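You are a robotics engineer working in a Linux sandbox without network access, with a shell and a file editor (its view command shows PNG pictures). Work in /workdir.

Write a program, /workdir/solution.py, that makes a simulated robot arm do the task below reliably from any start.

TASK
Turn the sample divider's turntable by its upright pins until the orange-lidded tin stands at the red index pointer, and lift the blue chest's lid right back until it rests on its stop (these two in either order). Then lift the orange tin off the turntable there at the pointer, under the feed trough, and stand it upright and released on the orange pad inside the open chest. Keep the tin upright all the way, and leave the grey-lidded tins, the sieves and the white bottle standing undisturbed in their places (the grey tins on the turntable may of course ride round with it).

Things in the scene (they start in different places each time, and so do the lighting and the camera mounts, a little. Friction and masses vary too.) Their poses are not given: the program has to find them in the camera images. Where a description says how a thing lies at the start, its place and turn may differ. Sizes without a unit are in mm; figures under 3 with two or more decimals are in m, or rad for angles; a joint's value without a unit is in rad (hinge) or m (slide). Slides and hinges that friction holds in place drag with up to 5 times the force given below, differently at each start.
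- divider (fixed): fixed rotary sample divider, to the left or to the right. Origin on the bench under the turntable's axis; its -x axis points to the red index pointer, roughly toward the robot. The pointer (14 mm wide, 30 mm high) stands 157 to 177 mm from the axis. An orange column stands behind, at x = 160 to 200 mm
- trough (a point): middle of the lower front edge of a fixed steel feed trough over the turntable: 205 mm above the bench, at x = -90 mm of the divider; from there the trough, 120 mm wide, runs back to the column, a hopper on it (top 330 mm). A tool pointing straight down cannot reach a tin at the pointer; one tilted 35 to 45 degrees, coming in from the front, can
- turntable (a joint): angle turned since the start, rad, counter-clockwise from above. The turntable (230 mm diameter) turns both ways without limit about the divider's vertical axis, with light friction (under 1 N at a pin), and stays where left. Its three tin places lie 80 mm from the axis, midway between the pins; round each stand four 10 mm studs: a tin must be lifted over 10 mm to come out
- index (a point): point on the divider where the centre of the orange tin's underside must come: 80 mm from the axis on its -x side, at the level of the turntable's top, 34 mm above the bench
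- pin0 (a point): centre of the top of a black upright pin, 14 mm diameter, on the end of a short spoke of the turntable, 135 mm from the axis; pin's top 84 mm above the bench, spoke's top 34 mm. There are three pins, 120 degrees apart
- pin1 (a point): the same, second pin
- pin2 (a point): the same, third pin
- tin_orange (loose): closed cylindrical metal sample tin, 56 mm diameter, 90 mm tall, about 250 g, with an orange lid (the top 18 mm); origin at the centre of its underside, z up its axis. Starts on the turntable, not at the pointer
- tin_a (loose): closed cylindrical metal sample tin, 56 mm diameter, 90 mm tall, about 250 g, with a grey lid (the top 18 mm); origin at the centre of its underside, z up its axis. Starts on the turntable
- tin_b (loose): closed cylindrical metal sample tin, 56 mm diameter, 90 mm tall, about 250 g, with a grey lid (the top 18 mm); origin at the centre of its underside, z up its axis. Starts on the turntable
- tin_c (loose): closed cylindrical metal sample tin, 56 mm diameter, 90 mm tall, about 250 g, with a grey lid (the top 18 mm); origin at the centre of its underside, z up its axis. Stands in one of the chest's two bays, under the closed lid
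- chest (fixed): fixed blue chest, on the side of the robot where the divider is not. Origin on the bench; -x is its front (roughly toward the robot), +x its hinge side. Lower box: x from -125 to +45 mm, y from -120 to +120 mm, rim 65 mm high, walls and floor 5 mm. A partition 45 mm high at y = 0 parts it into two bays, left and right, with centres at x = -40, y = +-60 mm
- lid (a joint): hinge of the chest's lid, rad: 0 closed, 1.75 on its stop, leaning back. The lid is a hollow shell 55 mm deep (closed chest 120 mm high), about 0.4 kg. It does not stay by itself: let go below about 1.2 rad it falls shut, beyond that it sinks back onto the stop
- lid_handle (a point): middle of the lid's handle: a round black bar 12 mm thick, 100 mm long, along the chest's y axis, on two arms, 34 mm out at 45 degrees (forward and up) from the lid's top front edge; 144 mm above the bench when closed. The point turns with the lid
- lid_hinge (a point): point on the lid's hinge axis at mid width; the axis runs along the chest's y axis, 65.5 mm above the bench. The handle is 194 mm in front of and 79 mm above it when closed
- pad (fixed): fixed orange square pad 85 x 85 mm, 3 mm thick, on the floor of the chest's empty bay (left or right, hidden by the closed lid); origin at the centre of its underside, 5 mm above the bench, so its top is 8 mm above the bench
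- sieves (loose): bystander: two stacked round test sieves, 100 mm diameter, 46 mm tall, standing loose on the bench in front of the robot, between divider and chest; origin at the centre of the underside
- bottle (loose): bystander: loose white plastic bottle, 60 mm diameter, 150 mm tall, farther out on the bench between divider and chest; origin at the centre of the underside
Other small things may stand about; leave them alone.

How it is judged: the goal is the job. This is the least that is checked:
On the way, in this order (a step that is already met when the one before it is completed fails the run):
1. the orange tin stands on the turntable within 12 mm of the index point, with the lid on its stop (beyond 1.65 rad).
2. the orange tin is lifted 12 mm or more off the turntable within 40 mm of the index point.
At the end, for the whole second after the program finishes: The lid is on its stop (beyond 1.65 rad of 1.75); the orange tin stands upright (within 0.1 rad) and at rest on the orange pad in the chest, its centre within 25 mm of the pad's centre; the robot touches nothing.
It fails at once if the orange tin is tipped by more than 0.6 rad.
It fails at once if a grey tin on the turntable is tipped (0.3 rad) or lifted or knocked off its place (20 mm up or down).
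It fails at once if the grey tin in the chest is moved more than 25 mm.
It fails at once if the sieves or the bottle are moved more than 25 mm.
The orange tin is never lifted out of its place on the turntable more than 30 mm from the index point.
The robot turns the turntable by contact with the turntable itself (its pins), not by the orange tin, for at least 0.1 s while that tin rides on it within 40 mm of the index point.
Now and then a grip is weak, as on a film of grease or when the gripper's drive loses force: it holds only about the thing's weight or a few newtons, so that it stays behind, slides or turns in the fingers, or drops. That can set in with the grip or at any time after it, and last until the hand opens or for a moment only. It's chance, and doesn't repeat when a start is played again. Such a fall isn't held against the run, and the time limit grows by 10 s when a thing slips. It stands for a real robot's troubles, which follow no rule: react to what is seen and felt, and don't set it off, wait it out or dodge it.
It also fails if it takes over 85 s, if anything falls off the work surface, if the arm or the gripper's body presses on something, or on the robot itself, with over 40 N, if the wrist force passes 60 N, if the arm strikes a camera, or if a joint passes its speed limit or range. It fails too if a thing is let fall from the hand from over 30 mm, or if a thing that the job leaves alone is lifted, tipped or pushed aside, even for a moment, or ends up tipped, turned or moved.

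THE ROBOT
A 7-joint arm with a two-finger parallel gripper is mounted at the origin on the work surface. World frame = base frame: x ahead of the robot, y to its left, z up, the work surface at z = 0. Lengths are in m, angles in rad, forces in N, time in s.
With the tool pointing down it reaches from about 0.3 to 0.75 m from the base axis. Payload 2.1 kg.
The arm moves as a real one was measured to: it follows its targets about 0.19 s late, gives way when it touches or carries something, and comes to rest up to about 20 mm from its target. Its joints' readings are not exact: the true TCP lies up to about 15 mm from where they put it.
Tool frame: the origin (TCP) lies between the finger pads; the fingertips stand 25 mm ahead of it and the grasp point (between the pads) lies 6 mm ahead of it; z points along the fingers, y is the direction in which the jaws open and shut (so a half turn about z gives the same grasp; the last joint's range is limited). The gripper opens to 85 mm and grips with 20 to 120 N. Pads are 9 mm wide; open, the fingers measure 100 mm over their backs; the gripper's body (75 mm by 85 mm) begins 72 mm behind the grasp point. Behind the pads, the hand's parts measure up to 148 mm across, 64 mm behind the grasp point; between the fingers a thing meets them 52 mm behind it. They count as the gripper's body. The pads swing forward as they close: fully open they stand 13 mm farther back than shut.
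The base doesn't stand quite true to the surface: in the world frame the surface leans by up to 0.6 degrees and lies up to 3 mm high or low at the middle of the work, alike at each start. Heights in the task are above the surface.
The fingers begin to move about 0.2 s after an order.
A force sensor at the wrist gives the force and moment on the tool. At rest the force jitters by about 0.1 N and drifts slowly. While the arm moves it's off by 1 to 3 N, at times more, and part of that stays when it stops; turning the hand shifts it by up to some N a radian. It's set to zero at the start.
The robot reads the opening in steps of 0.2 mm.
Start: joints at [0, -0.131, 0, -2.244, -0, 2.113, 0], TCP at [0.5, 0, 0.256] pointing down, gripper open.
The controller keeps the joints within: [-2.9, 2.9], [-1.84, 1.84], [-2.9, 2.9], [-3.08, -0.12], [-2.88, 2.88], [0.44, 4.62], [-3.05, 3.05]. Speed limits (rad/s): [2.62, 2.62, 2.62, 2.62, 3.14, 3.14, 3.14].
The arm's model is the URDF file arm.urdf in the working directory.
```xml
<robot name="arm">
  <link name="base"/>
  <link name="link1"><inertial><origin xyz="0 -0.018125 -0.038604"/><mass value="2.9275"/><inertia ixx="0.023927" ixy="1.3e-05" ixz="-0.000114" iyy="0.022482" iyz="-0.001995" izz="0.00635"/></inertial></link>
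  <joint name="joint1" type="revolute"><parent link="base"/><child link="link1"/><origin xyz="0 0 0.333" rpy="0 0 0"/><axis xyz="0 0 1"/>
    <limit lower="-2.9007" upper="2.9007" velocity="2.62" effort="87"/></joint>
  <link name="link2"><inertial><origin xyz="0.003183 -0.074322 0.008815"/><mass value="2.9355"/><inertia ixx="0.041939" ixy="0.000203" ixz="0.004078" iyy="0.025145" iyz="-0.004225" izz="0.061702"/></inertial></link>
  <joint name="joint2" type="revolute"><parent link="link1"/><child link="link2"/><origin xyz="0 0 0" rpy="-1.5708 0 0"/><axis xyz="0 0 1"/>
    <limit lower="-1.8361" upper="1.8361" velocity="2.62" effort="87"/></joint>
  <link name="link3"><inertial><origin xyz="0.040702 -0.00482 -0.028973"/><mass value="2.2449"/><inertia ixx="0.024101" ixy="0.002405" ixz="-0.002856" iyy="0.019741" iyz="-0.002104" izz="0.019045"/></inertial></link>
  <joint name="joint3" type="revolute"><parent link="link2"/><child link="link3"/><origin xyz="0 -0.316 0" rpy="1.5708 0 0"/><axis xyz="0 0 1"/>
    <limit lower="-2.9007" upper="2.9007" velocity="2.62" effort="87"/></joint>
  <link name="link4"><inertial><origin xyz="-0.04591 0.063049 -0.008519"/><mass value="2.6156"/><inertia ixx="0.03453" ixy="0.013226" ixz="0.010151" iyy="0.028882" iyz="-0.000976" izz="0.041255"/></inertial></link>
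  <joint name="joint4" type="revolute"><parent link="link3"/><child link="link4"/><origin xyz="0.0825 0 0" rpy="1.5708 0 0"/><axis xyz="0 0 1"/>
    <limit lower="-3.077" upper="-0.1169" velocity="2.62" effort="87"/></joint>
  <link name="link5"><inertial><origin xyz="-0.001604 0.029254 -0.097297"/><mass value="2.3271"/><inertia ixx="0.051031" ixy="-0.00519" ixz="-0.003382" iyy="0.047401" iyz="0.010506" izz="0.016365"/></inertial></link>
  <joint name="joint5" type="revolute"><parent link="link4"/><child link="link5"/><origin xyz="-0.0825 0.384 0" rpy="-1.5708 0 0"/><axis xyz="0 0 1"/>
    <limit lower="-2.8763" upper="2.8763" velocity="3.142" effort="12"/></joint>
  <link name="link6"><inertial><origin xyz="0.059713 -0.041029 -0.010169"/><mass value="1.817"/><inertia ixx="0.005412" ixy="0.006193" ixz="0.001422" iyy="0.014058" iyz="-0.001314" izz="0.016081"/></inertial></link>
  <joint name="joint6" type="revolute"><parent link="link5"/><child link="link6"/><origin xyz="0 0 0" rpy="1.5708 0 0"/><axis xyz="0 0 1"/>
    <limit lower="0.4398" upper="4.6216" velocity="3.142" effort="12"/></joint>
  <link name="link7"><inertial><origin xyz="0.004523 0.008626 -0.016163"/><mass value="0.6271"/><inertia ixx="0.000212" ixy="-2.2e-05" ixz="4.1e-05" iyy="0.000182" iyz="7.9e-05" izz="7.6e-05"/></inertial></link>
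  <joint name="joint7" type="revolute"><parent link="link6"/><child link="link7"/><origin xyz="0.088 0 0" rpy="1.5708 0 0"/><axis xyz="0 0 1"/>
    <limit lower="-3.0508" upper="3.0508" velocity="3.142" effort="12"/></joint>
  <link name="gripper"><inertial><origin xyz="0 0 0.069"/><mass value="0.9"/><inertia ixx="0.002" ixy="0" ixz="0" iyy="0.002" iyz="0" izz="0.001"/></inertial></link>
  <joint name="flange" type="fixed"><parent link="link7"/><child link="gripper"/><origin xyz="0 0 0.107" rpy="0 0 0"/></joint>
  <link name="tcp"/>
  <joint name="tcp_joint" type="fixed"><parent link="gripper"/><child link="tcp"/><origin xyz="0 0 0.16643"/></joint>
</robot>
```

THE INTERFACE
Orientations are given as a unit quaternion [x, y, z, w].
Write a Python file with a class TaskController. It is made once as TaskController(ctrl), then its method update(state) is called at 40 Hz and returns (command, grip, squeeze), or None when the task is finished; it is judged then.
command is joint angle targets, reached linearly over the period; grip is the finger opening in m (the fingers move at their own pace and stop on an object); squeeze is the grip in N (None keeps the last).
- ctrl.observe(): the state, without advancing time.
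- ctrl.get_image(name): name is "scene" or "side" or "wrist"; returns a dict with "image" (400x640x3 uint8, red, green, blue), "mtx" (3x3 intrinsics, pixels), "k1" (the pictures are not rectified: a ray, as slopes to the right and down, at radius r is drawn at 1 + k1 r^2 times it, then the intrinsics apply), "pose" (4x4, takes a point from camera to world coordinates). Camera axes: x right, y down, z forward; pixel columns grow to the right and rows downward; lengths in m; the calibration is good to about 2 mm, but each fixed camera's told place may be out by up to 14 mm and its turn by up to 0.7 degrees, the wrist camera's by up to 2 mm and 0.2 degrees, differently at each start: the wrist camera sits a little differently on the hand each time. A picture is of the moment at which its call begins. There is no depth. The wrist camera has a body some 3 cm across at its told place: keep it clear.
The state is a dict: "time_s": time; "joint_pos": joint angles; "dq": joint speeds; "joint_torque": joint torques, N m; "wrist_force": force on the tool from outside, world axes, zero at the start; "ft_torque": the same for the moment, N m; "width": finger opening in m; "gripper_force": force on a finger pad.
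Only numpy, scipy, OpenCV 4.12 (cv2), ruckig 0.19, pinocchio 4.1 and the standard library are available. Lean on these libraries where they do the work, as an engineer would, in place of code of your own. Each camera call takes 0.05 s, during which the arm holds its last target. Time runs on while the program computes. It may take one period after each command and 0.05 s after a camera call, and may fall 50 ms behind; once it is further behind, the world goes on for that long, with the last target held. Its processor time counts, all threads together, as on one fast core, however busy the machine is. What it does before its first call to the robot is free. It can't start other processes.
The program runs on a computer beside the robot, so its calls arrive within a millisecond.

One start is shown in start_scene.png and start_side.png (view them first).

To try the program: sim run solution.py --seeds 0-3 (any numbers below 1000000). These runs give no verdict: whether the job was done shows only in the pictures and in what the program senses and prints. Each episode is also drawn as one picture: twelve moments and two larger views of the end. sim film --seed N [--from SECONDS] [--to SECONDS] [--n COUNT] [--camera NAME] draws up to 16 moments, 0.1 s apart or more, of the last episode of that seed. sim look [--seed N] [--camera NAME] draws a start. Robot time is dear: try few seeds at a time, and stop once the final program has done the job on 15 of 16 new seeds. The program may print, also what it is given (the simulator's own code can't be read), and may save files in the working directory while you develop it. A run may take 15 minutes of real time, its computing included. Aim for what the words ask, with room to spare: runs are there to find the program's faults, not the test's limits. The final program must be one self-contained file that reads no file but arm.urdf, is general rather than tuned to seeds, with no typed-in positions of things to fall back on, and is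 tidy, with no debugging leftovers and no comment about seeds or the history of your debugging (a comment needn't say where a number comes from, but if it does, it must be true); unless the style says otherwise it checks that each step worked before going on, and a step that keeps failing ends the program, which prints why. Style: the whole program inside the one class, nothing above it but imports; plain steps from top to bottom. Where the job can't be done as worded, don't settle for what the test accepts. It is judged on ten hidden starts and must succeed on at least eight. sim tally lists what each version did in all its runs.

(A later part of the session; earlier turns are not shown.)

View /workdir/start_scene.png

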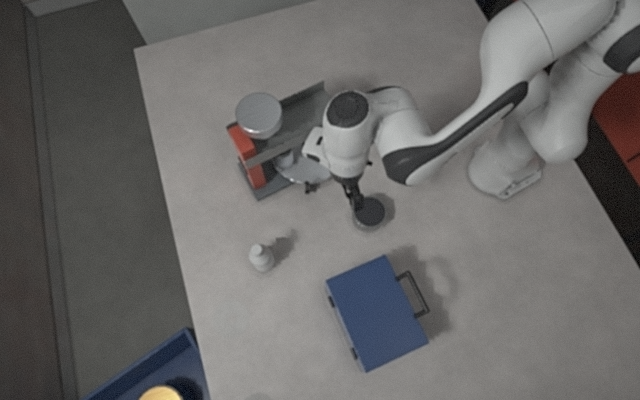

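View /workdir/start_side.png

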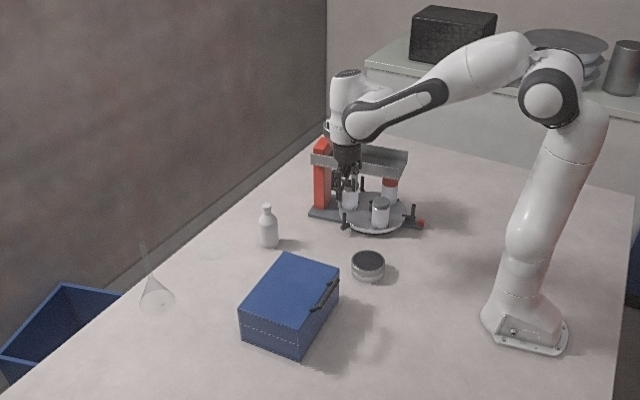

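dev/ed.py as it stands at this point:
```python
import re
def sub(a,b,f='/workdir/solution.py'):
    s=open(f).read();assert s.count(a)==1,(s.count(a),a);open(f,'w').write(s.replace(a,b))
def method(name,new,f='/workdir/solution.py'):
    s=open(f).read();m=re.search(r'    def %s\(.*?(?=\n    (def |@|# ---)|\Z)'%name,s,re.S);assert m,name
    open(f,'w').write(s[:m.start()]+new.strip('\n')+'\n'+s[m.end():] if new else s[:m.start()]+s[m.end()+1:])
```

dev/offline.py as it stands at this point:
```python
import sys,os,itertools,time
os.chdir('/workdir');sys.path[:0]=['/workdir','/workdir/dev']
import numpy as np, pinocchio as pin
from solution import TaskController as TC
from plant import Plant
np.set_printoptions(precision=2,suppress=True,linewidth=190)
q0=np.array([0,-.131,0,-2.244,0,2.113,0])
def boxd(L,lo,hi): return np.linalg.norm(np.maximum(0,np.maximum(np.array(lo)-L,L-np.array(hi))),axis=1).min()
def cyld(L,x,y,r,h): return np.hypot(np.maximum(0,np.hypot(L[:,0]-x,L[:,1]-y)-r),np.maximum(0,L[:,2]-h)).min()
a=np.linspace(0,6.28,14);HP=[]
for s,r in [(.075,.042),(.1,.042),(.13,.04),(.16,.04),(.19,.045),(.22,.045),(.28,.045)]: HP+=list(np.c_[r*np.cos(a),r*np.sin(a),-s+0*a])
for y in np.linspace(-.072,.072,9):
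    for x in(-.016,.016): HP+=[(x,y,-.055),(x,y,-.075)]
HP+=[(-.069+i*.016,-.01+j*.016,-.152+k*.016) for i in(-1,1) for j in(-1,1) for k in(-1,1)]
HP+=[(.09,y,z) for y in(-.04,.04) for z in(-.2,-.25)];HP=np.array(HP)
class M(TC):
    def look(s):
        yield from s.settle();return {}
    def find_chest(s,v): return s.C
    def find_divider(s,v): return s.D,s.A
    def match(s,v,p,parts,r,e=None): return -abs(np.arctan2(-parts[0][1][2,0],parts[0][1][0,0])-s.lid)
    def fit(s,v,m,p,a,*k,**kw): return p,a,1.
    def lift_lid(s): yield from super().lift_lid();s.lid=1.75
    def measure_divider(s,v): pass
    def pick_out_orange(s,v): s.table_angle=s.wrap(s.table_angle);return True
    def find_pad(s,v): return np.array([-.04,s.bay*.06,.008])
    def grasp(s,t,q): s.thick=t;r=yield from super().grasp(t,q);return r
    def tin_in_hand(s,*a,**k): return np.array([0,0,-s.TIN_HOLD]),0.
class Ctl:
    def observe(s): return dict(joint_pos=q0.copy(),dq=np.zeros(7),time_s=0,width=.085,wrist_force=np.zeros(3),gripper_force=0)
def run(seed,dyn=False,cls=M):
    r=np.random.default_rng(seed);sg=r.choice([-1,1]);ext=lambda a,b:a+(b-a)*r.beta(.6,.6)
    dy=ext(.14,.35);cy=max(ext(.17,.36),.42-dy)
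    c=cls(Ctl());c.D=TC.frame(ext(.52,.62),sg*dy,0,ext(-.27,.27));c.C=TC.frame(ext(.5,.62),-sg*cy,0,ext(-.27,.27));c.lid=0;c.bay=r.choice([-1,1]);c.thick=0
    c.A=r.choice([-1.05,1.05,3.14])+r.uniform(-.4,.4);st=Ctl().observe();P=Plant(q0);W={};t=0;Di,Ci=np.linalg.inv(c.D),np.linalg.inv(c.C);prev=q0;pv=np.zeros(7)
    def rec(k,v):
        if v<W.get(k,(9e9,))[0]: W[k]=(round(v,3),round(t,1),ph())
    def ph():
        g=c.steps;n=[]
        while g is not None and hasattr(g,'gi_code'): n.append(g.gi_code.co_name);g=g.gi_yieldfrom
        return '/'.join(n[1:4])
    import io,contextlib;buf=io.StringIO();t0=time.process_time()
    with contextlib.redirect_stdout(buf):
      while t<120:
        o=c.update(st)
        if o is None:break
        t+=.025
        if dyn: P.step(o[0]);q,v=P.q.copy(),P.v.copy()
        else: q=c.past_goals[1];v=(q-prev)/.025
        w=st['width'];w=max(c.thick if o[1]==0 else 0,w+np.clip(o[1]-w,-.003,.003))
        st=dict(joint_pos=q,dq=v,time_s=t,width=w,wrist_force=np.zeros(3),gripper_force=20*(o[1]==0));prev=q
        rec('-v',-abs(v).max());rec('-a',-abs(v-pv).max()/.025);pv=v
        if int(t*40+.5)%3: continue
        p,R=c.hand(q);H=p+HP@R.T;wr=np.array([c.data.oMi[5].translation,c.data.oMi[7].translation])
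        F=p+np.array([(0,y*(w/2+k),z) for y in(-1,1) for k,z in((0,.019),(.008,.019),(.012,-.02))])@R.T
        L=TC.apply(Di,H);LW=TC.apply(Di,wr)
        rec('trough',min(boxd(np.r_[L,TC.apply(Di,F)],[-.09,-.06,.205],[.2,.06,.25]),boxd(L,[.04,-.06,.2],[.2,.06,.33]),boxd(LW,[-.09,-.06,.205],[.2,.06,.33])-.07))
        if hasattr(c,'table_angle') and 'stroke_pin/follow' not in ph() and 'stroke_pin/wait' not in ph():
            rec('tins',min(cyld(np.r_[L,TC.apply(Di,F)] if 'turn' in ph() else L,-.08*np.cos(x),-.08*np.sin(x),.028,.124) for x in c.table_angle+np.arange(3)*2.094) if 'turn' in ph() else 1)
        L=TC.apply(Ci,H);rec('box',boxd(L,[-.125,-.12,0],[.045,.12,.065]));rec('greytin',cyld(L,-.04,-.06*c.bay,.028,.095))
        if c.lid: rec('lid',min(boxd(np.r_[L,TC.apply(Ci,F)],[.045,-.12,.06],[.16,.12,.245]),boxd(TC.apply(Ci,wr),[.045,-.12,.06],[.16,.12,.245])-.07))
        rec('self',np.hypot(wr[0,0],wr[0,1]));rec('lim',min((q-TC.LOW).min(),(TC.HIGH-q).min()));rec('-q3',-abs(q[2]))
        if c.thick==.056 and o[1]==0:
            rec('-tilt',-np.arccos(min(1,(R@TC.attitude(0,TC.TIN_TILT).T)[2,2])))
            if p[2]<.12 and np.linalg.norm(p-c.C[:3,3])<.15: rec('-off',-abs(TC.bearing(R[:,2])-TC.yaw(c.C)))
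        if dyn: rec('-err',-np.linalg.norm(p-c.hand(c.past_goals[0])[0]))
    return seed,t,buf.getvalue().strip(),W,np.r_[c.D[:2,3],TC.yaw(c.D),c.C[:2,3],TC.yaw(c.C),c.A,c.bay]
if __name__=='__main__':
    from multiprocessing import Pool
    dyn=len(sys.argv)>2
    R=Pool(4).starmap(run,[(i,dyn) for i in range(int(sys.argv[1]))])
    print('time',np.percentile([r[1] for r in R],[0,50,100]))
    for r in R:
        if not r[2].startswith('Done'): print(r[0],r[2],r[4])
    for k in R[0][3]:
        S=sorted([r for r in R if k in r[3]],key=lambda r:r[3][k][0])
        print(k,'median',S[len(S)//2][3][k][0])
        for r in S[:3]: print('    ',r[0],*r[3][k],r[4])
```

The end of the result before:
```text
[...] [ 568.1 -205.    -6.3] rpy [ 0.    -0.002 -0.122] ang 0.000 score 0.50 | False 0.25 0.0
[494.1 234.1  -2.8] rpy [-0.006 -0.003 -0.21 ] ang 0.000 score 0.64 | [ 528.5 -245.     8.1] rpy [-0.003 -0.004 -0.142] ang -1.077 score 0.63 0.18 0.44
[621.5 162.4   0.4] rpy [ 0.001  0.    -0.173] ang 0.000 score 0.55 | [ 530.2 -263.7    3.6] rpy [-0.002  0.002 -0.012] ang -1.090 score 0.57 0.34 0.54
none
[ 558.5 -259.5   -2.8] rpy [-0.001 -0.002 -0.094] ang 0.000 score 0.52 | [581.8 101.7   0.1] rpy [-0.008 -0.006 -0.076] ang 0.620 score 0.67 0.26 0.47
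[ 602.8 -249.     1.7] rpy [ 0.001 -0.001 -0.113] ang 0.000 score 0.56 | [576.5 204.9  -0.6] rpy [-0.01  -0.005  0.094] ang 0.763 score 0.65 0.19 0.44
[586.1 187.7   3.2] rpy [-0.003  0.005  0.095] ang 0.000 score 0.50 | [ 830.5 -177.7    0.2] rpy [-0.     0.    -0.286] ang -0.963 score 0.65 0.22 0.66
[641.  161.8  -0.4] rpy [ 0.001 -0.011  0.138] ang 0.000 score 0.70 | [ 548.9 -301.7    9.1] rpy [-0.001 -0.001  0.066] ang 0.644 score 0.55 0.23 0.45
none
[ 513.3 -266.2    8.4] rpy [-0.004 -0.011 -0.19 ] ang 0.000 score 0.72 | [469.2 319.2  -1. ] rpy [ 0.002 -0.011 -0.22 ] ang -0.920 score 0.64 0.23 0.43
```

```bash
cd /workdir; python3 - <<'E'
import sys;sys.path.insert(0,'dev')
from ed import *
f='/workdir/dev/offline.py'
sub("dy=ext(.14,.35);cy=max(ext(.17,.36),.42-dy)","db=ext(.15,.66);cb=max(ext(.22,.68),.6-db);dr=ext(.555,.64);cr=ext(.54,.67)",f)
sub("TC.frame(ext(.52,.62),sg*dy,","TC.frame(dr*np.cos(db),sg*dr*np.sin(db),",f)
sub("TC.frame(ext(.5,.62),-sg*cy,","TC.frame(cr*np.cos(cb),-sg*cr*np.sin(cb),",f)
sub("        if int(t*40+.5)%3: continue\n","        if int(t*40+.5)%3: continue\n        if TRACE and int(t*40+.5)%12==0: print('%.1f'%t,ph(),q,TC.apply(Di,c.hand(q)[0])*100,'%.2f'%np.arccos(-c.hand(q)[1][2,2]),file=sys.stderr)\n",f)
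sub("def run(","TRACE=False\ndef run(",f)
E
export OMP_NUM_THREADS=1; python3 dev/offline.py 120
```

```text
time [40.27 53.21 71.67]
-v median -1.453
     56 -1.591 60.5 move_tin_to_pad/follow [ 0.56 -0.09  0.26  0.51  0.28 -0.26  3.02  1.  ]
     83 -1.59 50.8 move_tin_to_pad/follow [ 0.56  0.09  0.04  0.55 -0.26 -0.05 -1.03 -1.  ]
     110 -1.589 48.4 move_tin_to_pad/follow [ 0.6   0.21 -0.04  0.56 -0.36  0.22  3.13  1.  ]
-a median -4.388
     60 -6.829 9.6 turn_tin_to_pointer/stroke_pin/approach [ 0.54 -0.15 -0.15  0.58  0.2  -0.18 -1.45 -1.  ]
     17 -6.297 14.3 turn_tin_to_pointer/move/follow [ 0.58  0.12  0.25  0.46 -0.28 -0.26  2.75  1.  ]
     102 -6.223 8.9 turn_tin_to_pointer/stroke_pin/approach [ 0.55 -0.14 -0.22  0.46  0.31 -0.26  0.75 -1.  ]
trough median 0.018
     4 0.0 0.1 survey/move/follow [ 0.55  0.09  0.24  0.55 -0.26 -0.03  1.18  1.  ]
     31 0.0 0.1 survey/move/follow [ 0.58  0.09 -0.14  0.52 -0.24 -0.19 -1.43  1.  ]
     52 0.0 35.2 move_tin_to_pad/move/follow [ 0.51  0.23 -0.26  0.64 -0.14 -0.25 -0.84  1.  ]
box median 0.008
     0 0.008 45.7 move_tin_to_pad/move/follow [ 0.49  0.36 -0.27  0.53 -0.12 -0.23 -1.21  1.  ]
     1 0.008 49.0 move_tin_to_pad/move/follow [ 0.47 -0.35  0.1   0.51  0.18  0.18 -1.34  1.  ]
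     2 0.008 49.2 move_tin_to_pad/move/follow [ 0.62  0.14  0.03  0.51 -0.2  -0.19  3.08 -1.  ]
greytin median 0.029
     1 0.019 49.7 move_tin_to_pad/move/follow [ 0.47 -0.35  0.1   0.51  0.18  0.18 -1.34  1.  ]
     90 0.019 51.1 move_tin_to_pad/move/follow [ 0.5   0.25 -0.2   0.51 -0.19 -0.26 -1.2  -1.  ]
     42 0.02 53.0 move_tin_to_pad/move/follow [ 0.48 -0.36 -0.17  0.5   0.39 -0.26 -0.84  1.  ]
self median 0.211
     58 0.183 33.2 move_tin_to_pad/move/follow [ 0.47  0.33  0.1   0.53 -0.14 -0.18 -0.9  -1.  ]
     5 0.187 30.4 move_tin_to_pad/move/follow [ 0.48  0.35  0.15  0.52 -0.24 -0.07  1.09  1.  ]
     12 0.188 48.5 move_tin_to_pad/move/follow [ 0.46  0.33  0.27  0.51 -0.18  0.24  3.07 -1.  ]
lim median 0.153
     64 0.119 34.7 move_tin_to_pad/move/follow [ 0.44  0.33 -0.26  0.63 -0.19 -0.05 -0.68  1.  ]
     37 0.132 58.6 move_tin_to_pad/follow [ 0.45 -0.34  0.19  0.45  0.3  -0.24  2.97  1.  ]
     53 0.132 40.9 move_tin_to_pad/follow [ 0.53  0.33  0.21  0.45 -0.35  0.26 -1.15 -1.  ]
-q3 median -0.362
     37 -0.55 43.9 move_tin_to_pad/move/follow [ 0.45 -0.34  0.19  0.45  0.3  -0.24  2.97  1.  ]
     54 -0.541 33.9 move_tin_to_pad/move/follow [ 0.47 -0.35  0.23  0.43  0.33 -0.23 -0.79 -1.  ]
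     34 -0.538 44.3 move_tin_to_pad/move/follow [ 0.46 -0.32  0.26  0.49  0.27 -0.15  2.97 -1.  ]
tins median 0.049
     87 0.036 9.9 turn_tin_to_pointer/stroke_pin/back_off [ 0.46  0.33 -0.26  0.52 -0.27 -0.26  1.09  1.  ]
     54 0.037 9.2 turn_tin_to_pointer/stroke_pin/release [ 0.47 -0.35  0.23  0.43  0.33 -0.23 -0.79 -1.  ]
     34 0.039 12.5 turn_tin_to_pointer/move/follow [ 0.46 -0.32  0.26  0.49  0.27 -0.15  2.97 -1.  ]
lid median 0.017
     25 0.0 44.8 move_tin_to_pad/follow [ 0.63  0.1   0.24  0.43 -0.35 -0.02  2.96 -1.  ]
     92 0.0 35.9 move_tin_to_pad/follow [ 0.63 -0.12 -0.21  0.42  0.33 -0.17  1.02  1.  ]
     53 0.006 40.7 move_tin_to_pad/follow [ 0.53  0.33  0.21  0.45 -0.35  0.26 -1.15 -1.  ]
-tilt median -0.001
     37 -0.023 58.6 move_tin_to_pad/follow [ 0.45 -0.34  0.19  0.45  0.3  -0.24  2.97  1.  ]
     42 -0.022 45.3 move_tin_to_pad/follow [ 0.48 -0.36 -0.17  0.5   0.39 -0.26 -0.84  1.  ]
     56 -0.019 60.4 move_tin_to_pad/follow [ 0.56 -0.09  0.26  0.51  0.28 -0.26  3.02  1.  ]
-off median -0.094
     54 -1.156 47.5 move_tin_to_pad/move/follow [ 0.47 -0.35  0.23  0.43  0.33 -0.23 -0.79 -1.  ]
     102 -1.03 49.7 move_tin_to_pad/move/follow [ 0.55 -0.14 -0.22  0.46  0.31 -0.26  0.75 -1.  ]
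     34 -0.797 57.6 move_tin_to_pad/move/follow [ 0.46 -0.32  0.26  0.49  0.27 -0.15  2.97 -1.  ]
```

```bash
cd /workdir; export OMP_NUM_THREADS=1; python3 -c "
import sys;sys.path.insert(0,'dev')
import offline as o;o.TRACE=True;o.run(52)" 2>&1 | awk 'NR%1==0' | cut -c1-150
```

```text
0.3 survey/move/follow [-0.   -0.14 -0.   -2.24 -0.    2.1  -0.  ] [  5.27 -22.38  25.8 ] 0.00
0.6 survey/move/follow [-0.   -0.24  0.   -2.17 -0.    1.96 -0.  ] [  4.35 -22.63  32.7 ] 0.03
0.9 survey/move/follow [-0.   -0.35  0.   -2.04 -0.    1.79 -0.  ] [  3.04 -22.98  42.57] 0.10
1.2 survey/move/follow [-0.   -0.39  0.   -1.98 -0.    1.74 -0.  ] [  2.48 -23.13  46.89] 0.15
1.5 turn_tin_to_pointer/move/follow [ 0.   -0.39  0.   -1.98 -0.    1.74  0.  ] [  2.46 -23.13  47.  ] 0.15
1.8 turn_tin_to_pointer/move/follow [ 0.04 -0.43  0.02 -2.02 -0.05  1.74  0.07] [  0.71 -21.69  46.78] 0.16
2.1 turn_tin_to_pointer/move/follow [ 0.23 -0.56  0.12 -2.18 -0.22  1.75  0.35] [ -5.78 -16.27  45.19] 0.31
2.4 turn_tin_to_pointer/move/follow [ 0.48 -0.66  0.24 -2.39 -0.43  1.83  0.73] [-12.52 -10.18  41.57] 0.57
2.7 turn_tin_to_pointer/move/follow [ 0.7  -0.71  0.31 -2.63 -0.68  1.99  1.11] [-16.96  -5.49  36.63] 0.83
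3.0 turn_tin_to_pointer/move/follow [ 0.8  -0.76  0.3  -2.83 -0.94  2.2   1.39] [-18.39  -3.25  32.63] 0.98
3.3 turn_tin_to_pointer/move/follow [ 0.83 -0.73  0.25 -2.91 -1.12  2.33  1.6 ] [-18.71  -2.09  29.08] 0.99
3.6 turn_tin_to_pointer/move/follow [ 0.83 -0.65  0.21 -2.91 -1.21  2.4   1.74] [-18.65  -1.24  26.06] 0.96
3.9 turn_tin_to_pointer/move/follow [ 0.83 -0.59  0.18 -2.92 -1.26  2.44  1.84] [-18.81  -1.15  23.66] 0.92
4.2 turn_tin_to_pointer/move/follow [ 0.78 -0.55  0.12 -2.92 -1.41  2.58  1.92] [-18.27  -0.32  21.87] 0.88
4.5 turn_tin_to_pointer/move/follow [ 0.67 -0.51  0.02 -2.92 -1.67  2.85  1.99] [-18.01  -0.03  20.06] 0.81
4.8 turn_tin_to_pointer/move/follow [ 0.64 -0.45 -0.02 -2.9  -1.8   2.93  2.06] [-18.05  -0.49  18.13] 0.76
5.1 turn_tin_to_pointer/move/follow [ 0.67 -0.38 -0.   -2.87 -1.8   2.87  2.11] [-17.6   -0.12  16.77] 0.75
5.4 turn_tin_to_pointer/look/settle [ 0.68 -0.37  0.   -2.87 -1.8   2.85  2.12] [-17.5   0.   16.5] 0.76
5.7 turn_tin_to_pointer/stroke_pin/approach [ 0.68 -0.37  0.   -2.87 -1.79  2.85  2.12] [-17.57  -0.1   16.44] 0.75
6.0 turn_tin_to_pointer/stroke_pin/approach [ 0.67 -0.39  0.   -2.9  -1.72  2.85  2.11] [-18.23  -1.11  15.78] 0.72
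6.3 turn_tin_to_pointer/stroke_pin/approach [ 0.65 -0.38 -0.01 -2.91 -1.65  2.88  2.09] [-18.34  -2.11  14.77] 0.67
6.6 turn_tin_to_pointer/stroke_pin/approach [ 0.64 -0.32  0.01 -2.89 -1.51  2.83  2.06] [-17.42  -2.95  13.2 ] 0.62
6.9 turn_tin_to_pointer/stroke_pin/approach [ 0.62 -0.24 -0.   -2.85 -1.41  2.82  2.04] [-15.87  -3.21  11.84] 0.57
7.2 turn_tin_to_pointer/stroke_pin/approach [ 0.62 -0.23 -0.   -2.84 -1.41  2.82  2.04] [-15.78  -3.2   11.72] 0.57
7.5 turn_tin_to_pointer/stroke_pin/approach [ 0.61 -0.16 -0.   -2.8  -1.43  2.82  2.05] [-15.    -3.08  10.29] 0.55
7.8 turn_tin_to_pointer/stroke_pin/approach [ 0.58 -0.05 -0.   -2.74 -1.47  2.83  2.08] [-13.73  -2.89   7.96] 0.52
8.1 turn_tin_to_pointer/stroke_pin/approach [ 0.57 -0.01 -0.   -2.71 -1.48  2.83  2.09] [-13.21  -2.81   7.02] 0.50
8.4 turn_tin_to_pointer/stroke_pin/grasp [ 0.57 -0.01 -0.   -2.71 -1.48  2.83  2.09] [-13.21  -2.8    7.  ] 0.50
8.7 turn_tin_to_pointer/stroke_pin/follow [ 0.57 -0.01 -0.   -2.71 -1.48  2.83  2.09] [-13.21  -2.8    7.  ] 0.50
9.0 turn_tin_to_pointer/stroke_pin/follow [ 0.56 -0.01 -0.   -2.72 -1.49  2.84  2.08] [-13.12  -3.14   7.  ] 0.50
9.3 turn_tin_to_pointer/stroke_pin/follow [ 0.44 -0.03  0.   -2.75 -1.58  2.94  2.  ] [-12.38  -5.38   7.  ] 0.47
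9.6 turn_tin_to_pointer/stroke_pin/follow [ 0.26 -0.02 -0.   -2.74 -1.68  3.09  1.8 ] [-10.72  -8.21   7.  ] 0.43
9.9 turn_tin_to_pointer/stroke_pin/follow [ 0.09  0.04  0.   -2.69 -1.77  3.24  1.54] [ -8.45 -10.53   7.  ] 0.40
10.2 turn_tin_to_pointer/stroke_pin/follow [ 0.01  0.09  0.   -2.65 -1.81  3.32  1.39] [ -6.87 -11.61   7.  ] 0.40
10.5 turn_tin_to_pointer/stroke_pin/wait [-0.    0.09  0.   -2.64 -1.82  3.33  1.38] [ -6.75 -11.69   7.  ] 0.40
10.8 turn_tin_to_pointer/stroke_pin/release [-0.    0.09  0.   -2.64 -1.82  3.33  1.38] [ -6.75 -11.69   7.  ] 0.40
11.1 turn_tin_to_pointer/stroke_pin/back_off [-0.    0.09  0.   -2.64 -1.82  3.33  1.38] [ -6.75 -11.69   7.  ] 0.40
11.4 turn_tin_to_pointer/stroke_pin/back_off [-0.01  0.07  0.   -2.65 -1.82  3.33  1.38] [ -6.89 -11.82   7.45] 0.41
11.7 turn_tin_to_pointer/stroke_pin/back_off [-0.04 -0.02  0.   -2.71 -1.84  3.37  1.37] [ -7.63 -12.5    9.8 ] 0.45
12.0 turn_tin_to_pointer/stroke_pin/back_off [-0.06 -0.11 -0.   -2.75 -1.85  3.4   1.37] [ -8.27 -13.08  11.84] 0.49
12.3 turn_tin_to_pointer/move/follow [-0.06 -0.12 -0.   -2.76 -1.85  3.4   1.37] [ -8.37 -13.14  12.07] 0.49
12.6 turn_tin_to_pointer/move/follow [ 0.01 -0.23 -0.03 -2.84 -1.87  3.37  1.47] [-11.18 -12.59  13.02] 0.51
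12.9 turn_tin_to_pointer/move/follow [ 0.11 -0.33 -0.06 -2.9  -1.93  3.35  1.6 ] [-14.24 -11.36  14.1 ] 0.54
13.2 turn_tin_to_pointer/move/follow [ 0.24 -0.38 -0.08 -2.91 -1.99  3.32  1.76] [-16.13  -8.86  15.11] 0.57
13.5 turn_tin_to_pointer/move/follow [ 0.46 -0.42 -0.05 -2.91 -1.91  3.11  1.96] [-17.13  -4.36  16.04] 0.66
13.8 turn_tin_to_pointer/move/follow [ 0.62 -0.4  -0.   -2.89 -1.8   2.9   2.07] [-17.46  -1.45  16.39] 0.74
14.1 turn_tin_to_pointer/move/follow [ 0.67 -0.37  0.   -2.87 -1.8   2.85  2.12] [-17.5   -0.06  16.5 ] 0.76
14.4 open_chest/move/follow [ 0.68 -0.37  0.   -2.87 -1.8   2.85  2.12] [-17.5   0.   16.5] 0.76
14.7 open_chest/move/follow [ 0.66 -0.38 -0.01 -2.87 -1.81  2.88  2.12] [-17.56  -0.21  16.73] 0.75
15.0 open_chest/move/follow [ 0.59 -0.44 -0.05 -2.89 -1.89  3.02  2.11] [-18.05  -1.23  17.88] 0.73
15.3 open_chest/move/follow [ 0.56 -0.51 -0.06 -2.91 -1.89  3.08  2.1 ] [-18.24  -1.58  19.59] 0.75
15.6 open_chest/move/follow [ 0.62 -0.55  0.   -2.92 -1.71  2.91  2.08] [-17.18  -0.36  21.68] 0.83
15.9 open_chest/move/follow [ 0.75 -0.58  0.13 -2.92 -1.39  2.57  2.07] [-17.12  -0.83  23.44] 0.91
16.2 open_chest/move/follow [ 0.85 -0.62  0.23 -2.92 -1.16  2.31  2.05] [-18.52  -3.28  24.64] 0.96
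16.5 open_chest/move/follow [ 0.85 -0.66  0.25 -2.91 -1.11  2.26  2.04] [-18.47  -3.93  26.32] 0.98
16.8 open_chest/move/follow [ 0.82 -0.71  0.26 -2.91 -1.11  2.26  2.02] [-17.71  -4.02  28.27] 1.01
17.1 open_chest/move/follow [ 0.81 -0.75  0.29 -2.91 -1.04  2.2   2.  ] [-17.68  -5.41  29.62] 1.02
17.4 open_chest/move/follow [ 0.78 -0.77  0.32 -2.89 -0.97  2.14  1.96] [-17.04  -7.25  30.46] 1.01
17.7 open_chest/move/follow [ 0.67 -0.68  0.32 -2.75 -0.77  1.98  1.9 ] [-15.25 -10.47  31.4 ] 0.89
18.0 open_chest/move/follow [ 0.4  -0.56  0.24 -2.53 -0.56  1.87  1.81] [ -9.72 -16.44  32.66] 0.66
18.3 open_chest/move/follow [ 0.14 -0.4   0.14 -2.33 -0.41  1.87  1.72] [ -2.11 -22.5   33.42] 0.44
18.6 open_chest/move/follow [-0.05 -0.22  0.06 -2.13 -0.26  1.91  1.64] [  6.04 -28.07  33.81] 0.26
18.9 open_chest/move/follow [-0.2  -0.04  0.02 -1.93 -0.1   1.98  1.58] [ 14.42 -33.32  33.97] 0.13
19.2 open_chest/move/follow [-0.28  0.08  0.   -1.8  -0.    2.03  1.54] [ 19.52 -36.35  34.  ] 0.15
19.5 open_chest/lift_lid/lift_lid [-0.28  0.08  0.   -1.79  0.    2.03  1.54] [ 19.9  -36.59  34.  ] 0.15
19.8 open_chest/lift_lid/lift_lid [-0.28  0.06 -0.   -1.84  0.    2.06  1.54] [ 19.42 -36.47  33.54] 0.16
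20.1 open_chest/lift_lid/lift_lid [-0.27 -0.07 -0.   -2.11  0.    2.27  1.55] [ 15.94 -35.63  30.23] 0.23
20.4 open_chest/lift_lid/lift_lid [-0.24 -0.24 -0.   -2.49  0.    2.63  1.57] [ 10.92 -34.41  25.44] 0.38
20.7 open_chest/lift_lid/lift_lid [-0.22 -0.33 -0.   -2.8   0.01  2.99  1.59] [  6.39 -33.31  21.12] 0.52
21.0 open_chest/lift_lid/lift_lid [-0.21 -0.34  0.   -2.9   0.01  3.13  1.6 ] [  4.61 -32.88  19.43] 0.57
21.3 open_chest/lift_lid/lift_lid [-0.21 -0.33  0.   -2.9   0.01  3.14  1.6 ] [  4.67 -32.87  19.27] 0.57
21.6 open_chest/lift_lid/lift_lid [-0.21 -0.25  0.   -2.88  0.01  3.21  1.6 ] [  5.69 -32.82  17.77] 0.58
21.9 open_chest/lift_lid/lift_lid [-0.21 -0.12  0.   -2.85  0.01  3.32  1.6 ] [  7.27 -32.74  15.46] 0.59
22.2 open_chest/lift_lid/lift_lid [-0.21 -0.06  0.   -2.83  0.01  3.37  1.6 ] [  7.94 -32.71  14.47] 0.60
22.5 open_chest/lift_lid/lift_lid [-0.21 -0.06  0.   -2.83  0.01  3.37  1.6 ] [  7.96 -32.71  14.45] 0.60
22.8 open_chest/lift_lid/lift_lid [-0.21 -0.06  0.   -2.83  0.01  3.37  1.6 ] [  7.96 -32.71  14.45] 0.60
23.1 open_chest/lift_lid/lift_lid [-0.21 -0.07  0.   -2.83  0.    3.35  1.6 ] [  8.09 -32.7   14.74] 0.60
23.4 open_chest/lift_lid/lift_lid [-0.21 -0.13  0.   -2.77 -0.    3.22  1.61] [  9.33 -32.69  17.23] 0.57
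23.7 open_chest/lift_lid/lift_lid [-0.22 -0.16  0.   -2.65 -0.01  3.04  1.61] [ 11.81 -32.67  20.59] 0.54
24.0 open_chest/lift_lid/lift_lid [-0.22 -0.13  0.   -2.51 -0.01  2.89  1.62] [ 14.92 -32.64  23.4 ] 0.51
24.3 open_chest/lift_lid/lift_lid [-0.22 -0.05  0.   -2.34 -0.01  2.76  1.62] [ 18.52 -32.6   25.54] 0.47
24.6 open_chest/lift_lid/lift_lid [-0.22  0.05 -0.   -2.15 -0.01  2.64  1.61] [ 22.48 -32.56  26.92] 0.44
24.9 open_chest/lift_lid/lift_lid [-0.22  0.17 -0.   -1.95 -0.01  2.53  1.61] [ 26.63 -32.52  27.48] 0.40
25.2 open_chest/lift_lid/lift_lid [-0.22  0.32 -0.   -1.74 -0.01  2.43  1.61] [ 30.81 -32.48  27.21] 0.37
25.5 open_chest/lift_lid/lift_lid [-0.22  0.48 -0.   -1.51 -0.01  2.32  1.6 ] [ 34.85 -32.44  26.11] 0.34
25.8 open_chest/lift_lid/lift_lid [-0.22  0.62 -0.   -1.3  -0.01  2.23  1.6 ] [ 37.94 -32.41  24.63] 0.31
26.1 open_chest/lift_lid/lift_lid [-0.22  0.66 -0.   -1.25 -0.01  2.21  1.6 ] [ 38.59 -32.4   24.23] 0.30
26.4 open_chest/lift_lid/lift_lid [-0.22  0.66 -0.   -1.25 -0.01  2.21  1.6 ] [ 38.59 -32.4   24.23] 0.30
26.7 open_chest/lift_lid/lift_lid [-0.22  0.66 -0.   -1.25 -0.01  2.21  1.6 ] [ 38.59 -32.4   24.23] 0.30
27.0 open_chest/lift_lid/lift_lid [-0.22  0.66 -0.   -1.25 -0.01  2.21  1.6 ] [ 38.56 -32.4   24.31] 0.30
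27.3 open_chest/lift_lid/lift_lid [-0.22  0.63 -0.   -1.26 -0.01  2.19  1.6 ] [ 38.05 -32.41  25.94] 0.30
27.6 open_chest/lift_lid/lift_lid [-0.22  0.59 -0.   -1.26 -0.01  2.15  1.6 ] [ 37.29 -32.43  28.39] 0.30
27.9 open_chest/move/follow [-0.22  0.58 -0.   -1.27 -0.01  2.14  1.6 ] [ 37.1  -32.43  29.  ] 0.30
28.2 open_chest/move/follow [-0.23  0.55  0.   -1.28 -0.01  2.15  1.6 ] [ 37.1  -32.43  30.33] 0.32
28.5 open_chest/move/follow [-0.23  0.48  0.01 -1.34 -0.    2.2   1.58] [ 36.77 -32.51  33.27] 0.38
28.8 open_chest/move/follow [-0.26  0.29  0.01 -1.57  0.    2.15  1.56] [ 29.41 -34.29  33.9 ] 0.29
29.1 open_chest/move/follow [-0.28  0.12  0.   -1.76  0.    2.05  1.54] [ 21.61 -36.17  34.  ] 0.17
29.4 open_chest/look/settle [-0.28  0.08  0.   -1.79  0.    2.03  1.54] [ 19.9  -36.59  34.  ] 0.15
29.7 move_tin_to_pad/move/follow [-0.28  0.08 -0.   -1.8   0.01  2.03  1.53] [ 19.67 -36.52  34.  ] 0.15
30.0 move_tin_to_pad/move/follow [-0.24 -0.04 -0.04 -1.93  0.07  2.    1.42] [ 14.78 -34.96  33.97] 0.12
30.3 move_tin_to_pad/move/follow [-0.15 -0.27 -0.12 -2.18  0.18  1.95  1.2 ] [  5.68 -31.48  33.74] 0.21
30.6 move_tin_to_pad/move/follow [-0.05 -0.48 -0.19 -2.39  0.28  1.89  0.94] [ -2.88 -27.07  33.2 ] 0.35
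30.9 move_tin_to_pad/move/follow [ 0.03 -0.58 -0.23 -2.5   0.34  1.87  0.76] [ -7.46 -23.7   32.67] 0.45
31.2 move_tin_to_pad/move/follow [ 0.07 -0.63 -0.26 -2.54  0.35  1.85  0.68] [ -9.72 -22.58  32.32] 0.49
31.5 move_tin_to_pad/move/follow [ 0.1  -0.65 -0.27 -2.57  0.38  1.86  0.62] [-10.67 -21.25  32.12] 0.52
31.8 move_tin_to_pad/move/follow [ 0.13 -0.66 -0.26 -2.59  0.42  1.91  0.58] [-10.62 -19.12  32.07] 0.55
32.1 move_tin_to_pad/move/follow [ 0.16 -0.67 -0.26 -2.61  0.45  1.94  0.55] [-10.87 -17.89  31.99] 0.58
32.4 move_tin_to_pad/move/follow [ 0.16 -0.68 -0.28 -2.62  0.44  1.91  0.52] [-11.88 -18.27  31.78] 0.58
32.7 move_tin_to_pad/move/follow [ 0.14 -0.71 -0.31 -2.63  0.39  1.82  0.5 ] [-13.82 -20.27  31.44] 0.58
33.0 move_tin_to_pad/move/follow [ 0.12 -0.73 -0.35 -2.63  0.33  1.73  0.48] [-16.07 -22.68  31.15] 0.59
33.3 move_tin_to_pad/move/follow [ 0.12 -0.75 -0.37 -2.64  0.3   1.67  0.46] [-17.55 -23.94  30.96] 0.60
33.6 move_tin_to_pad/move/follow [ 0.13 -0.76 -0.37 -2.65  0.32  1.7   0.44] [-17.46 -23.03  30.87] 0.61
33.9 move_tin_to_pad/move/follow [ 0.18 -0.74 -0.33 -2.67  0.4   1.83  0.42] [-15.45 -19.31  30.98] 0.62
34.2 move_tin_to_pad/move/follow [ 0.26 -0.71 -0.26 -2.7   0.57  2.08  0.4 ] [-11.99 -12.83  31.51] 0.67
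34.5 move_tin_to_pad/move/follow [ 0.38 -0.66 -0.15 -2.74  0.81  2.44  0.38] [-8.63 -5.82 32.14] 0.77
34.8 move_tin_to_pad/move/follow [ 0.52 -0.59 -0.02 -2.78  1.08  2.86  0.37] [-6.88 -1.67 31.83] 0.85
35.1 move_tin_to_pad/move/follow [ 0.66 -0.53  0.11 -2.82  1.37  3.29  0.35] [-7.44 -2.23 30.42] 0.89
35.4 move_tin_to_pad/move/follow [ 0.79 -0.46  0.24 -2.86  1.64  3.7   0.33] [-10.16  -6.82  29.4 ] 0.93
35.7 move_tin_to_pad/move/follow [ 0.9  -0.41  0.34 -2.9   1.86  4.04  0.32] [-13.91 -12.65  30.07] 1.01
36.0 move_tin_to_pad/move/follow [ 0.98 -0.37  0.41 -2.92  2.    4.26  0.3 ] [-17.05 -16.82  31.65] 1.11
36.3 move_tin_to_pad/move/follow [ 1.02 -0.35  0.44 -2.93  2.06  4.36  0.28] [-18.62 -18.45  32.64] 1.16
36.6 move_tin_to_pad/move/follow [ 1.03 -0.35  0.43 -2.93  2.05  4.35  0.26] [-18.69 -17.99  32.54] 1.16
36.9 move_tin_to_pad/move/follow [ 1.02 -0.35  0.41 -2.92  1.99  4.28  0.24] [-17.72 -16.    31.61] 1.12
37.2 move_tin_to_pad/move/follow [ 1.01 -0.36  0.37 -2.91  1.91  4.16  0.22] [-16.44 -13.23  30.45] 1.06
37.5 move_tin_to_pad/move/follow [ 1.   -0.37  0.33 -2.9   1.84  4.07  0.19] [-15.64 -10.9   29.61] 1.03
37.8 move_tin_to_pad/move/follow [ 1.01 -0.36  0.32 -2.9   1.81  4.04  0.17] [-15.58  -9.68  29.16] 1.01
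38.1 move_tin_to_pad/move/follow [ 1.03 -0.35  0.31 -2.9   1.8   4.05  0.13] [-16.08  -9.34  28.95] 1.01
38.4 move_tin_to_pad/move/follow [ 1.07 -0.33  0.31 -2.9   1.8   4.07  0.09] [-16.73  -9.02  28.64] 1.02
38.7 move_tin_to_pad/move/follow [ 1.09 -0.3   0.28 -2.9   1.74  4.03  0.04] [-16.95  -7.26  27.48] 0.99
39.0 move_tin_to_pad/move/follow [ 1.11 -0.26  0.23 -2.9   1.63  3.94 -0.05] [-16.99  -4.34  25.13] 0.94
39.3 move_tin_to_pad/move/follow [ 1.15 -0.13  0.13 -2.87  1.5   3.88 -0.2 ] [-16.54  -2.02  21.13] 0.86
39.6 move_tin_to_pad/move/follow [ 1.19  0.07  0.03 -2.76  1.5   3.87 -0.37] [-14.5   -1.59  16.31] 0.80
39.9 move_tin_to_pad/look/settle [ 1.19  0.13  0.   -2.73  1.5   3.86 -0.41] [-13.82  -1.51  15.01] 0.79
40.2 move_tin_to_pad/move/follow [ 1.19  0.13  0.   -2.73  1.49  3.86 -0.4 ] [-13.76  -1.5   14.95] 0.79
40.5 move_tin_to_pad/move/follow [ 1.15  0.18  0.   -2.72  1.42  3.86 -0.34] [-12.56  -1.19  13.71] 0.79
40.8 move_tin_to_pad/move/follow [ 1.07  0.28  0.   -2.69  1.26  3.86 -0.23] [-10.16  -0.56  11.24] 0.79
41.1 move_tin_to_pad/move/follow [ 1.01  0.35 -0.   -2.67  1.13  3.87 -0.15] [-8.31 -0.08  9.33] 0.79
41.4 move_tin_to_pad/grasp/grasp [ 1.    0.37 -0.   -2.66  1.11  3.87 -0.14] [-8. -0.  9.] 0.79
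41.7 move_tin_to_pad/grasp/grasp [ 1.    0.37 -0.   -2.66  1.11  3.87 -0.14] [-8. -0.  9.] 0.79
42.0 move_tin_to_pad/move/follow [ 1.    0.37 -0.   -2.66  1.11  3.87 -0.14] [-8.   -0.    9.01] 0.79
42.3 move_tin_to_pad/move/follow [ 1.    0.35 -0.   -2.66  1.13  3.86 -0.17] [-8.   -0.    9.56] 0.79
42.6 move_tin_to_pad/move/follow [ 1.01  0.31 -0.   -2.66  1.17  3.85 -0.22] [-8.  -0.  10.7] 0.79
42.9 move_tin_to_pad/look/settle [ 1.01  0.3  -0.   -2.66  1.19  3.85 -0.23] [-8. -0. 11.] 0.79
43.2 move_tin_to_pad/follow [ 1.01  0.3  -0.   -2.67  1.19  3.85 -0.24] [-8.09  0.03 11.08] 0.79
43.5 move_tin_to_pad/follow [ 1.07  0.24  0.   -2.68  1.29  3.84 -0.31] [-10.08   0.42  12.74] 0.79
43.8 move_tin_to_pad/follow [ 1.18  0.15  0.   -2.66  1.54  3.86 -0.48] [-13.28   0.18  15.51] 0.79
44.1 move_tin_to_pad/follow [ 1.23  0.1   0.   -2.67  1.66  3.89 -0.52] [-14.78  -1.48  16.54] 0.79
44.4 move_tin_to_pad/follow [ 1.23  0.01 -0.   -2.79  1.65  3.89 -0.48] [-14.95  -5.59  17.03] 0.79
44.7 move_tin_to_pad/follow [ 1.2  -0.08 -0.   -2.9   1.63  3.89 -0.45] [-14.6   -9.65  17.31] 0.79
45.0 move_tin_to_pad/follow [ 1.17 -0.09 -0.   -2.91  1.72  3.92 -0.46] [-13.99 -13.03  17.5 ] 0.79
45.3 move_tin_to_pad/follow [ 1.1  -0.1  -0.   -2.91  1.76  3.94 -0.47] [-12.59 -16.32  17.69] 0.79
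45.6 move_tin_to_pad/follow [ 0.93 -0.11 -0.   -2.91  1.71  3.92 -0.49] [ -9.39 -20.02  17.9 ] 0.79
45.9 move_tin_to_pad/follow [ 0.74 -0.12 -0.   -2.91  1.56  3.86 -0.5 ] [ -5.24 -22.72  18.05] 0.79
46.2 move_tin_to_pad/follow [ 0.56 -0.12 -0.01 -2.91  1.33  3.78 -0.49] [ -1.05 -24.43  18.15] 0.79
46.5 move_tin_to_pad/follow [ 0.38 -0.11 -0.01 -2.9   1.03  3.7  -0.43] [  2.85 -25.46  18.21] 0.79
46.8 move_tin_to_pad/follow [ 0.19 -0.07 -0.01 -2.87  0.68  3.63 -0.31] [  6.88 -26.15  18.25] 0.79
47.1 move_tin_to_pad/follow [ 0.08  0.01 -0.   -2.76  0.51  3.58 -0.25] [ 11.36 -26.56  18.28] 0.79
47.4 move_tin_to_pad/follow [ 0.02  0.11 -0.   -2.62  0.44  3.53 -0.24] [ 16.21 -26.66  18.3 ] 0.79
47.7 move_tin_to_pad/follow [ 0.    0.16 -0.   -2.54  0.42  3.5  -0.25] [ 18.7 -26.6  18.3] 0.79
48.0 move_tin_to_pad/move/follow [ 0.    0.16 -0.   -2.54  0.42  3.5  -0.25] [ 18.8 -26.6  18.3] 0.79
48.3 move_tin_to_pad/move/follow [ 0.    0.18 -0.   -2.54  0.42  3.52 -0.24] [ 18.8  -26.6   17.67] 0.79
48.6 move_tin_to_pad/move/follow [ 0.    0.27  0.01 -2.53  0.42  3.59 -0.2 ] [ 18.8  -26.6   14.75] 0.79
48.9 move_tin_to_pad/move/follow [ 0.    0.38  0.01 -2.5   0.4   3.68 -0.15] [ 18.8  -26.6   11.16] 0.79
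49.2 move_tin_to_pad/move/follow [ 0.    0.46  0.01 -2.48  0.39  3.74 -0.12] [ 18.8 -26.6   8.4] 0.79
49.5 move_tin_to_pad/settle/wait [ 0.    0.48  0.01 -2.47  0.39  3.75 -0.11] [ 18.8 -26.6   7.9] 0.79
49.8 move_tin_to_pad/move/follow [ 0.    0.48  0.01 -2.47  0.39  3.75 -0.11] [ 18.8  -26.6    7.88] 0.79
50.1 move_tin_to_pad/move/follow [ 0.    0.49  0.01 -2.47  0.39  3.76 -0.11] [ 18.8  -26.6    7.52] 0.79
50.4 move_tin_to_pad/move/follow [ 0.    0.51  0.01 -2.46  0.38  3.77 -0.1 ] [ 18.8  -26.6    6.79] 0.79
50.7 move_tin_to_pad/move/follow [ 0.    0.53  0.01 -2.45  0.36  3.78 -0.09] [ 18.8  -26.6    6.04] 0.79
51.0 move_tin_to_pad/move/follow [-0.    0.56  0.01 -2.45  0.35  3.8  -0.08] [ 18.8 -26.6   5.3] 0.79
51.3 move_tin_to_pad/move/follow [-0.    0.57  0.01 -2.44  0.35  3.8  -0.07] [ 18.8  -26.6    4.92] 0.79
51.6 move_tin_to_pad/release/fingers_at_rest [-0.    0.57  0.01 -2.44  0.35  3.81 -0.07] [ 18.8 -26.6   4.9] 0.79
51.9 move_tin_to_pad/move/follow [-0.    0.57  0.01 -2.44  0.35  3.81 -0.07] [ 18.8 -26.6   4.9] 0.79
52.2 move_tin_to_pad/move/follow [-0.    0.55  0.01 -2.45  0.35  3.8  -0.07] [ 18.8  -26.6    5.53] 0.79
52.5 move_tin_to_pad/move/follow [ 0.    0.46  0.01 -2.48  0.36  3.75 -0.09] [ 18.8  -26.6    8.44] 0.79
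52.8 move_tin_to_pad/move/follow [ 0.    0.36  0.   -2.52  0.36  3.7  -0.11] [ 18.8  -26.6   12.04] 0.81
53.1 move_tin_to_pad/move/follow [ 0.    0.27 -0.   -2.54  0.37  3.65 -0.12] [ 18.8  -26.6   15.15] 0.82
53.4 move_tin_to_pad/look/settle [ 0.    0.25 -0.   -2.55  0.37  3.64 -0.13] [ 18.8 -26.6  16. ] 0.83
```

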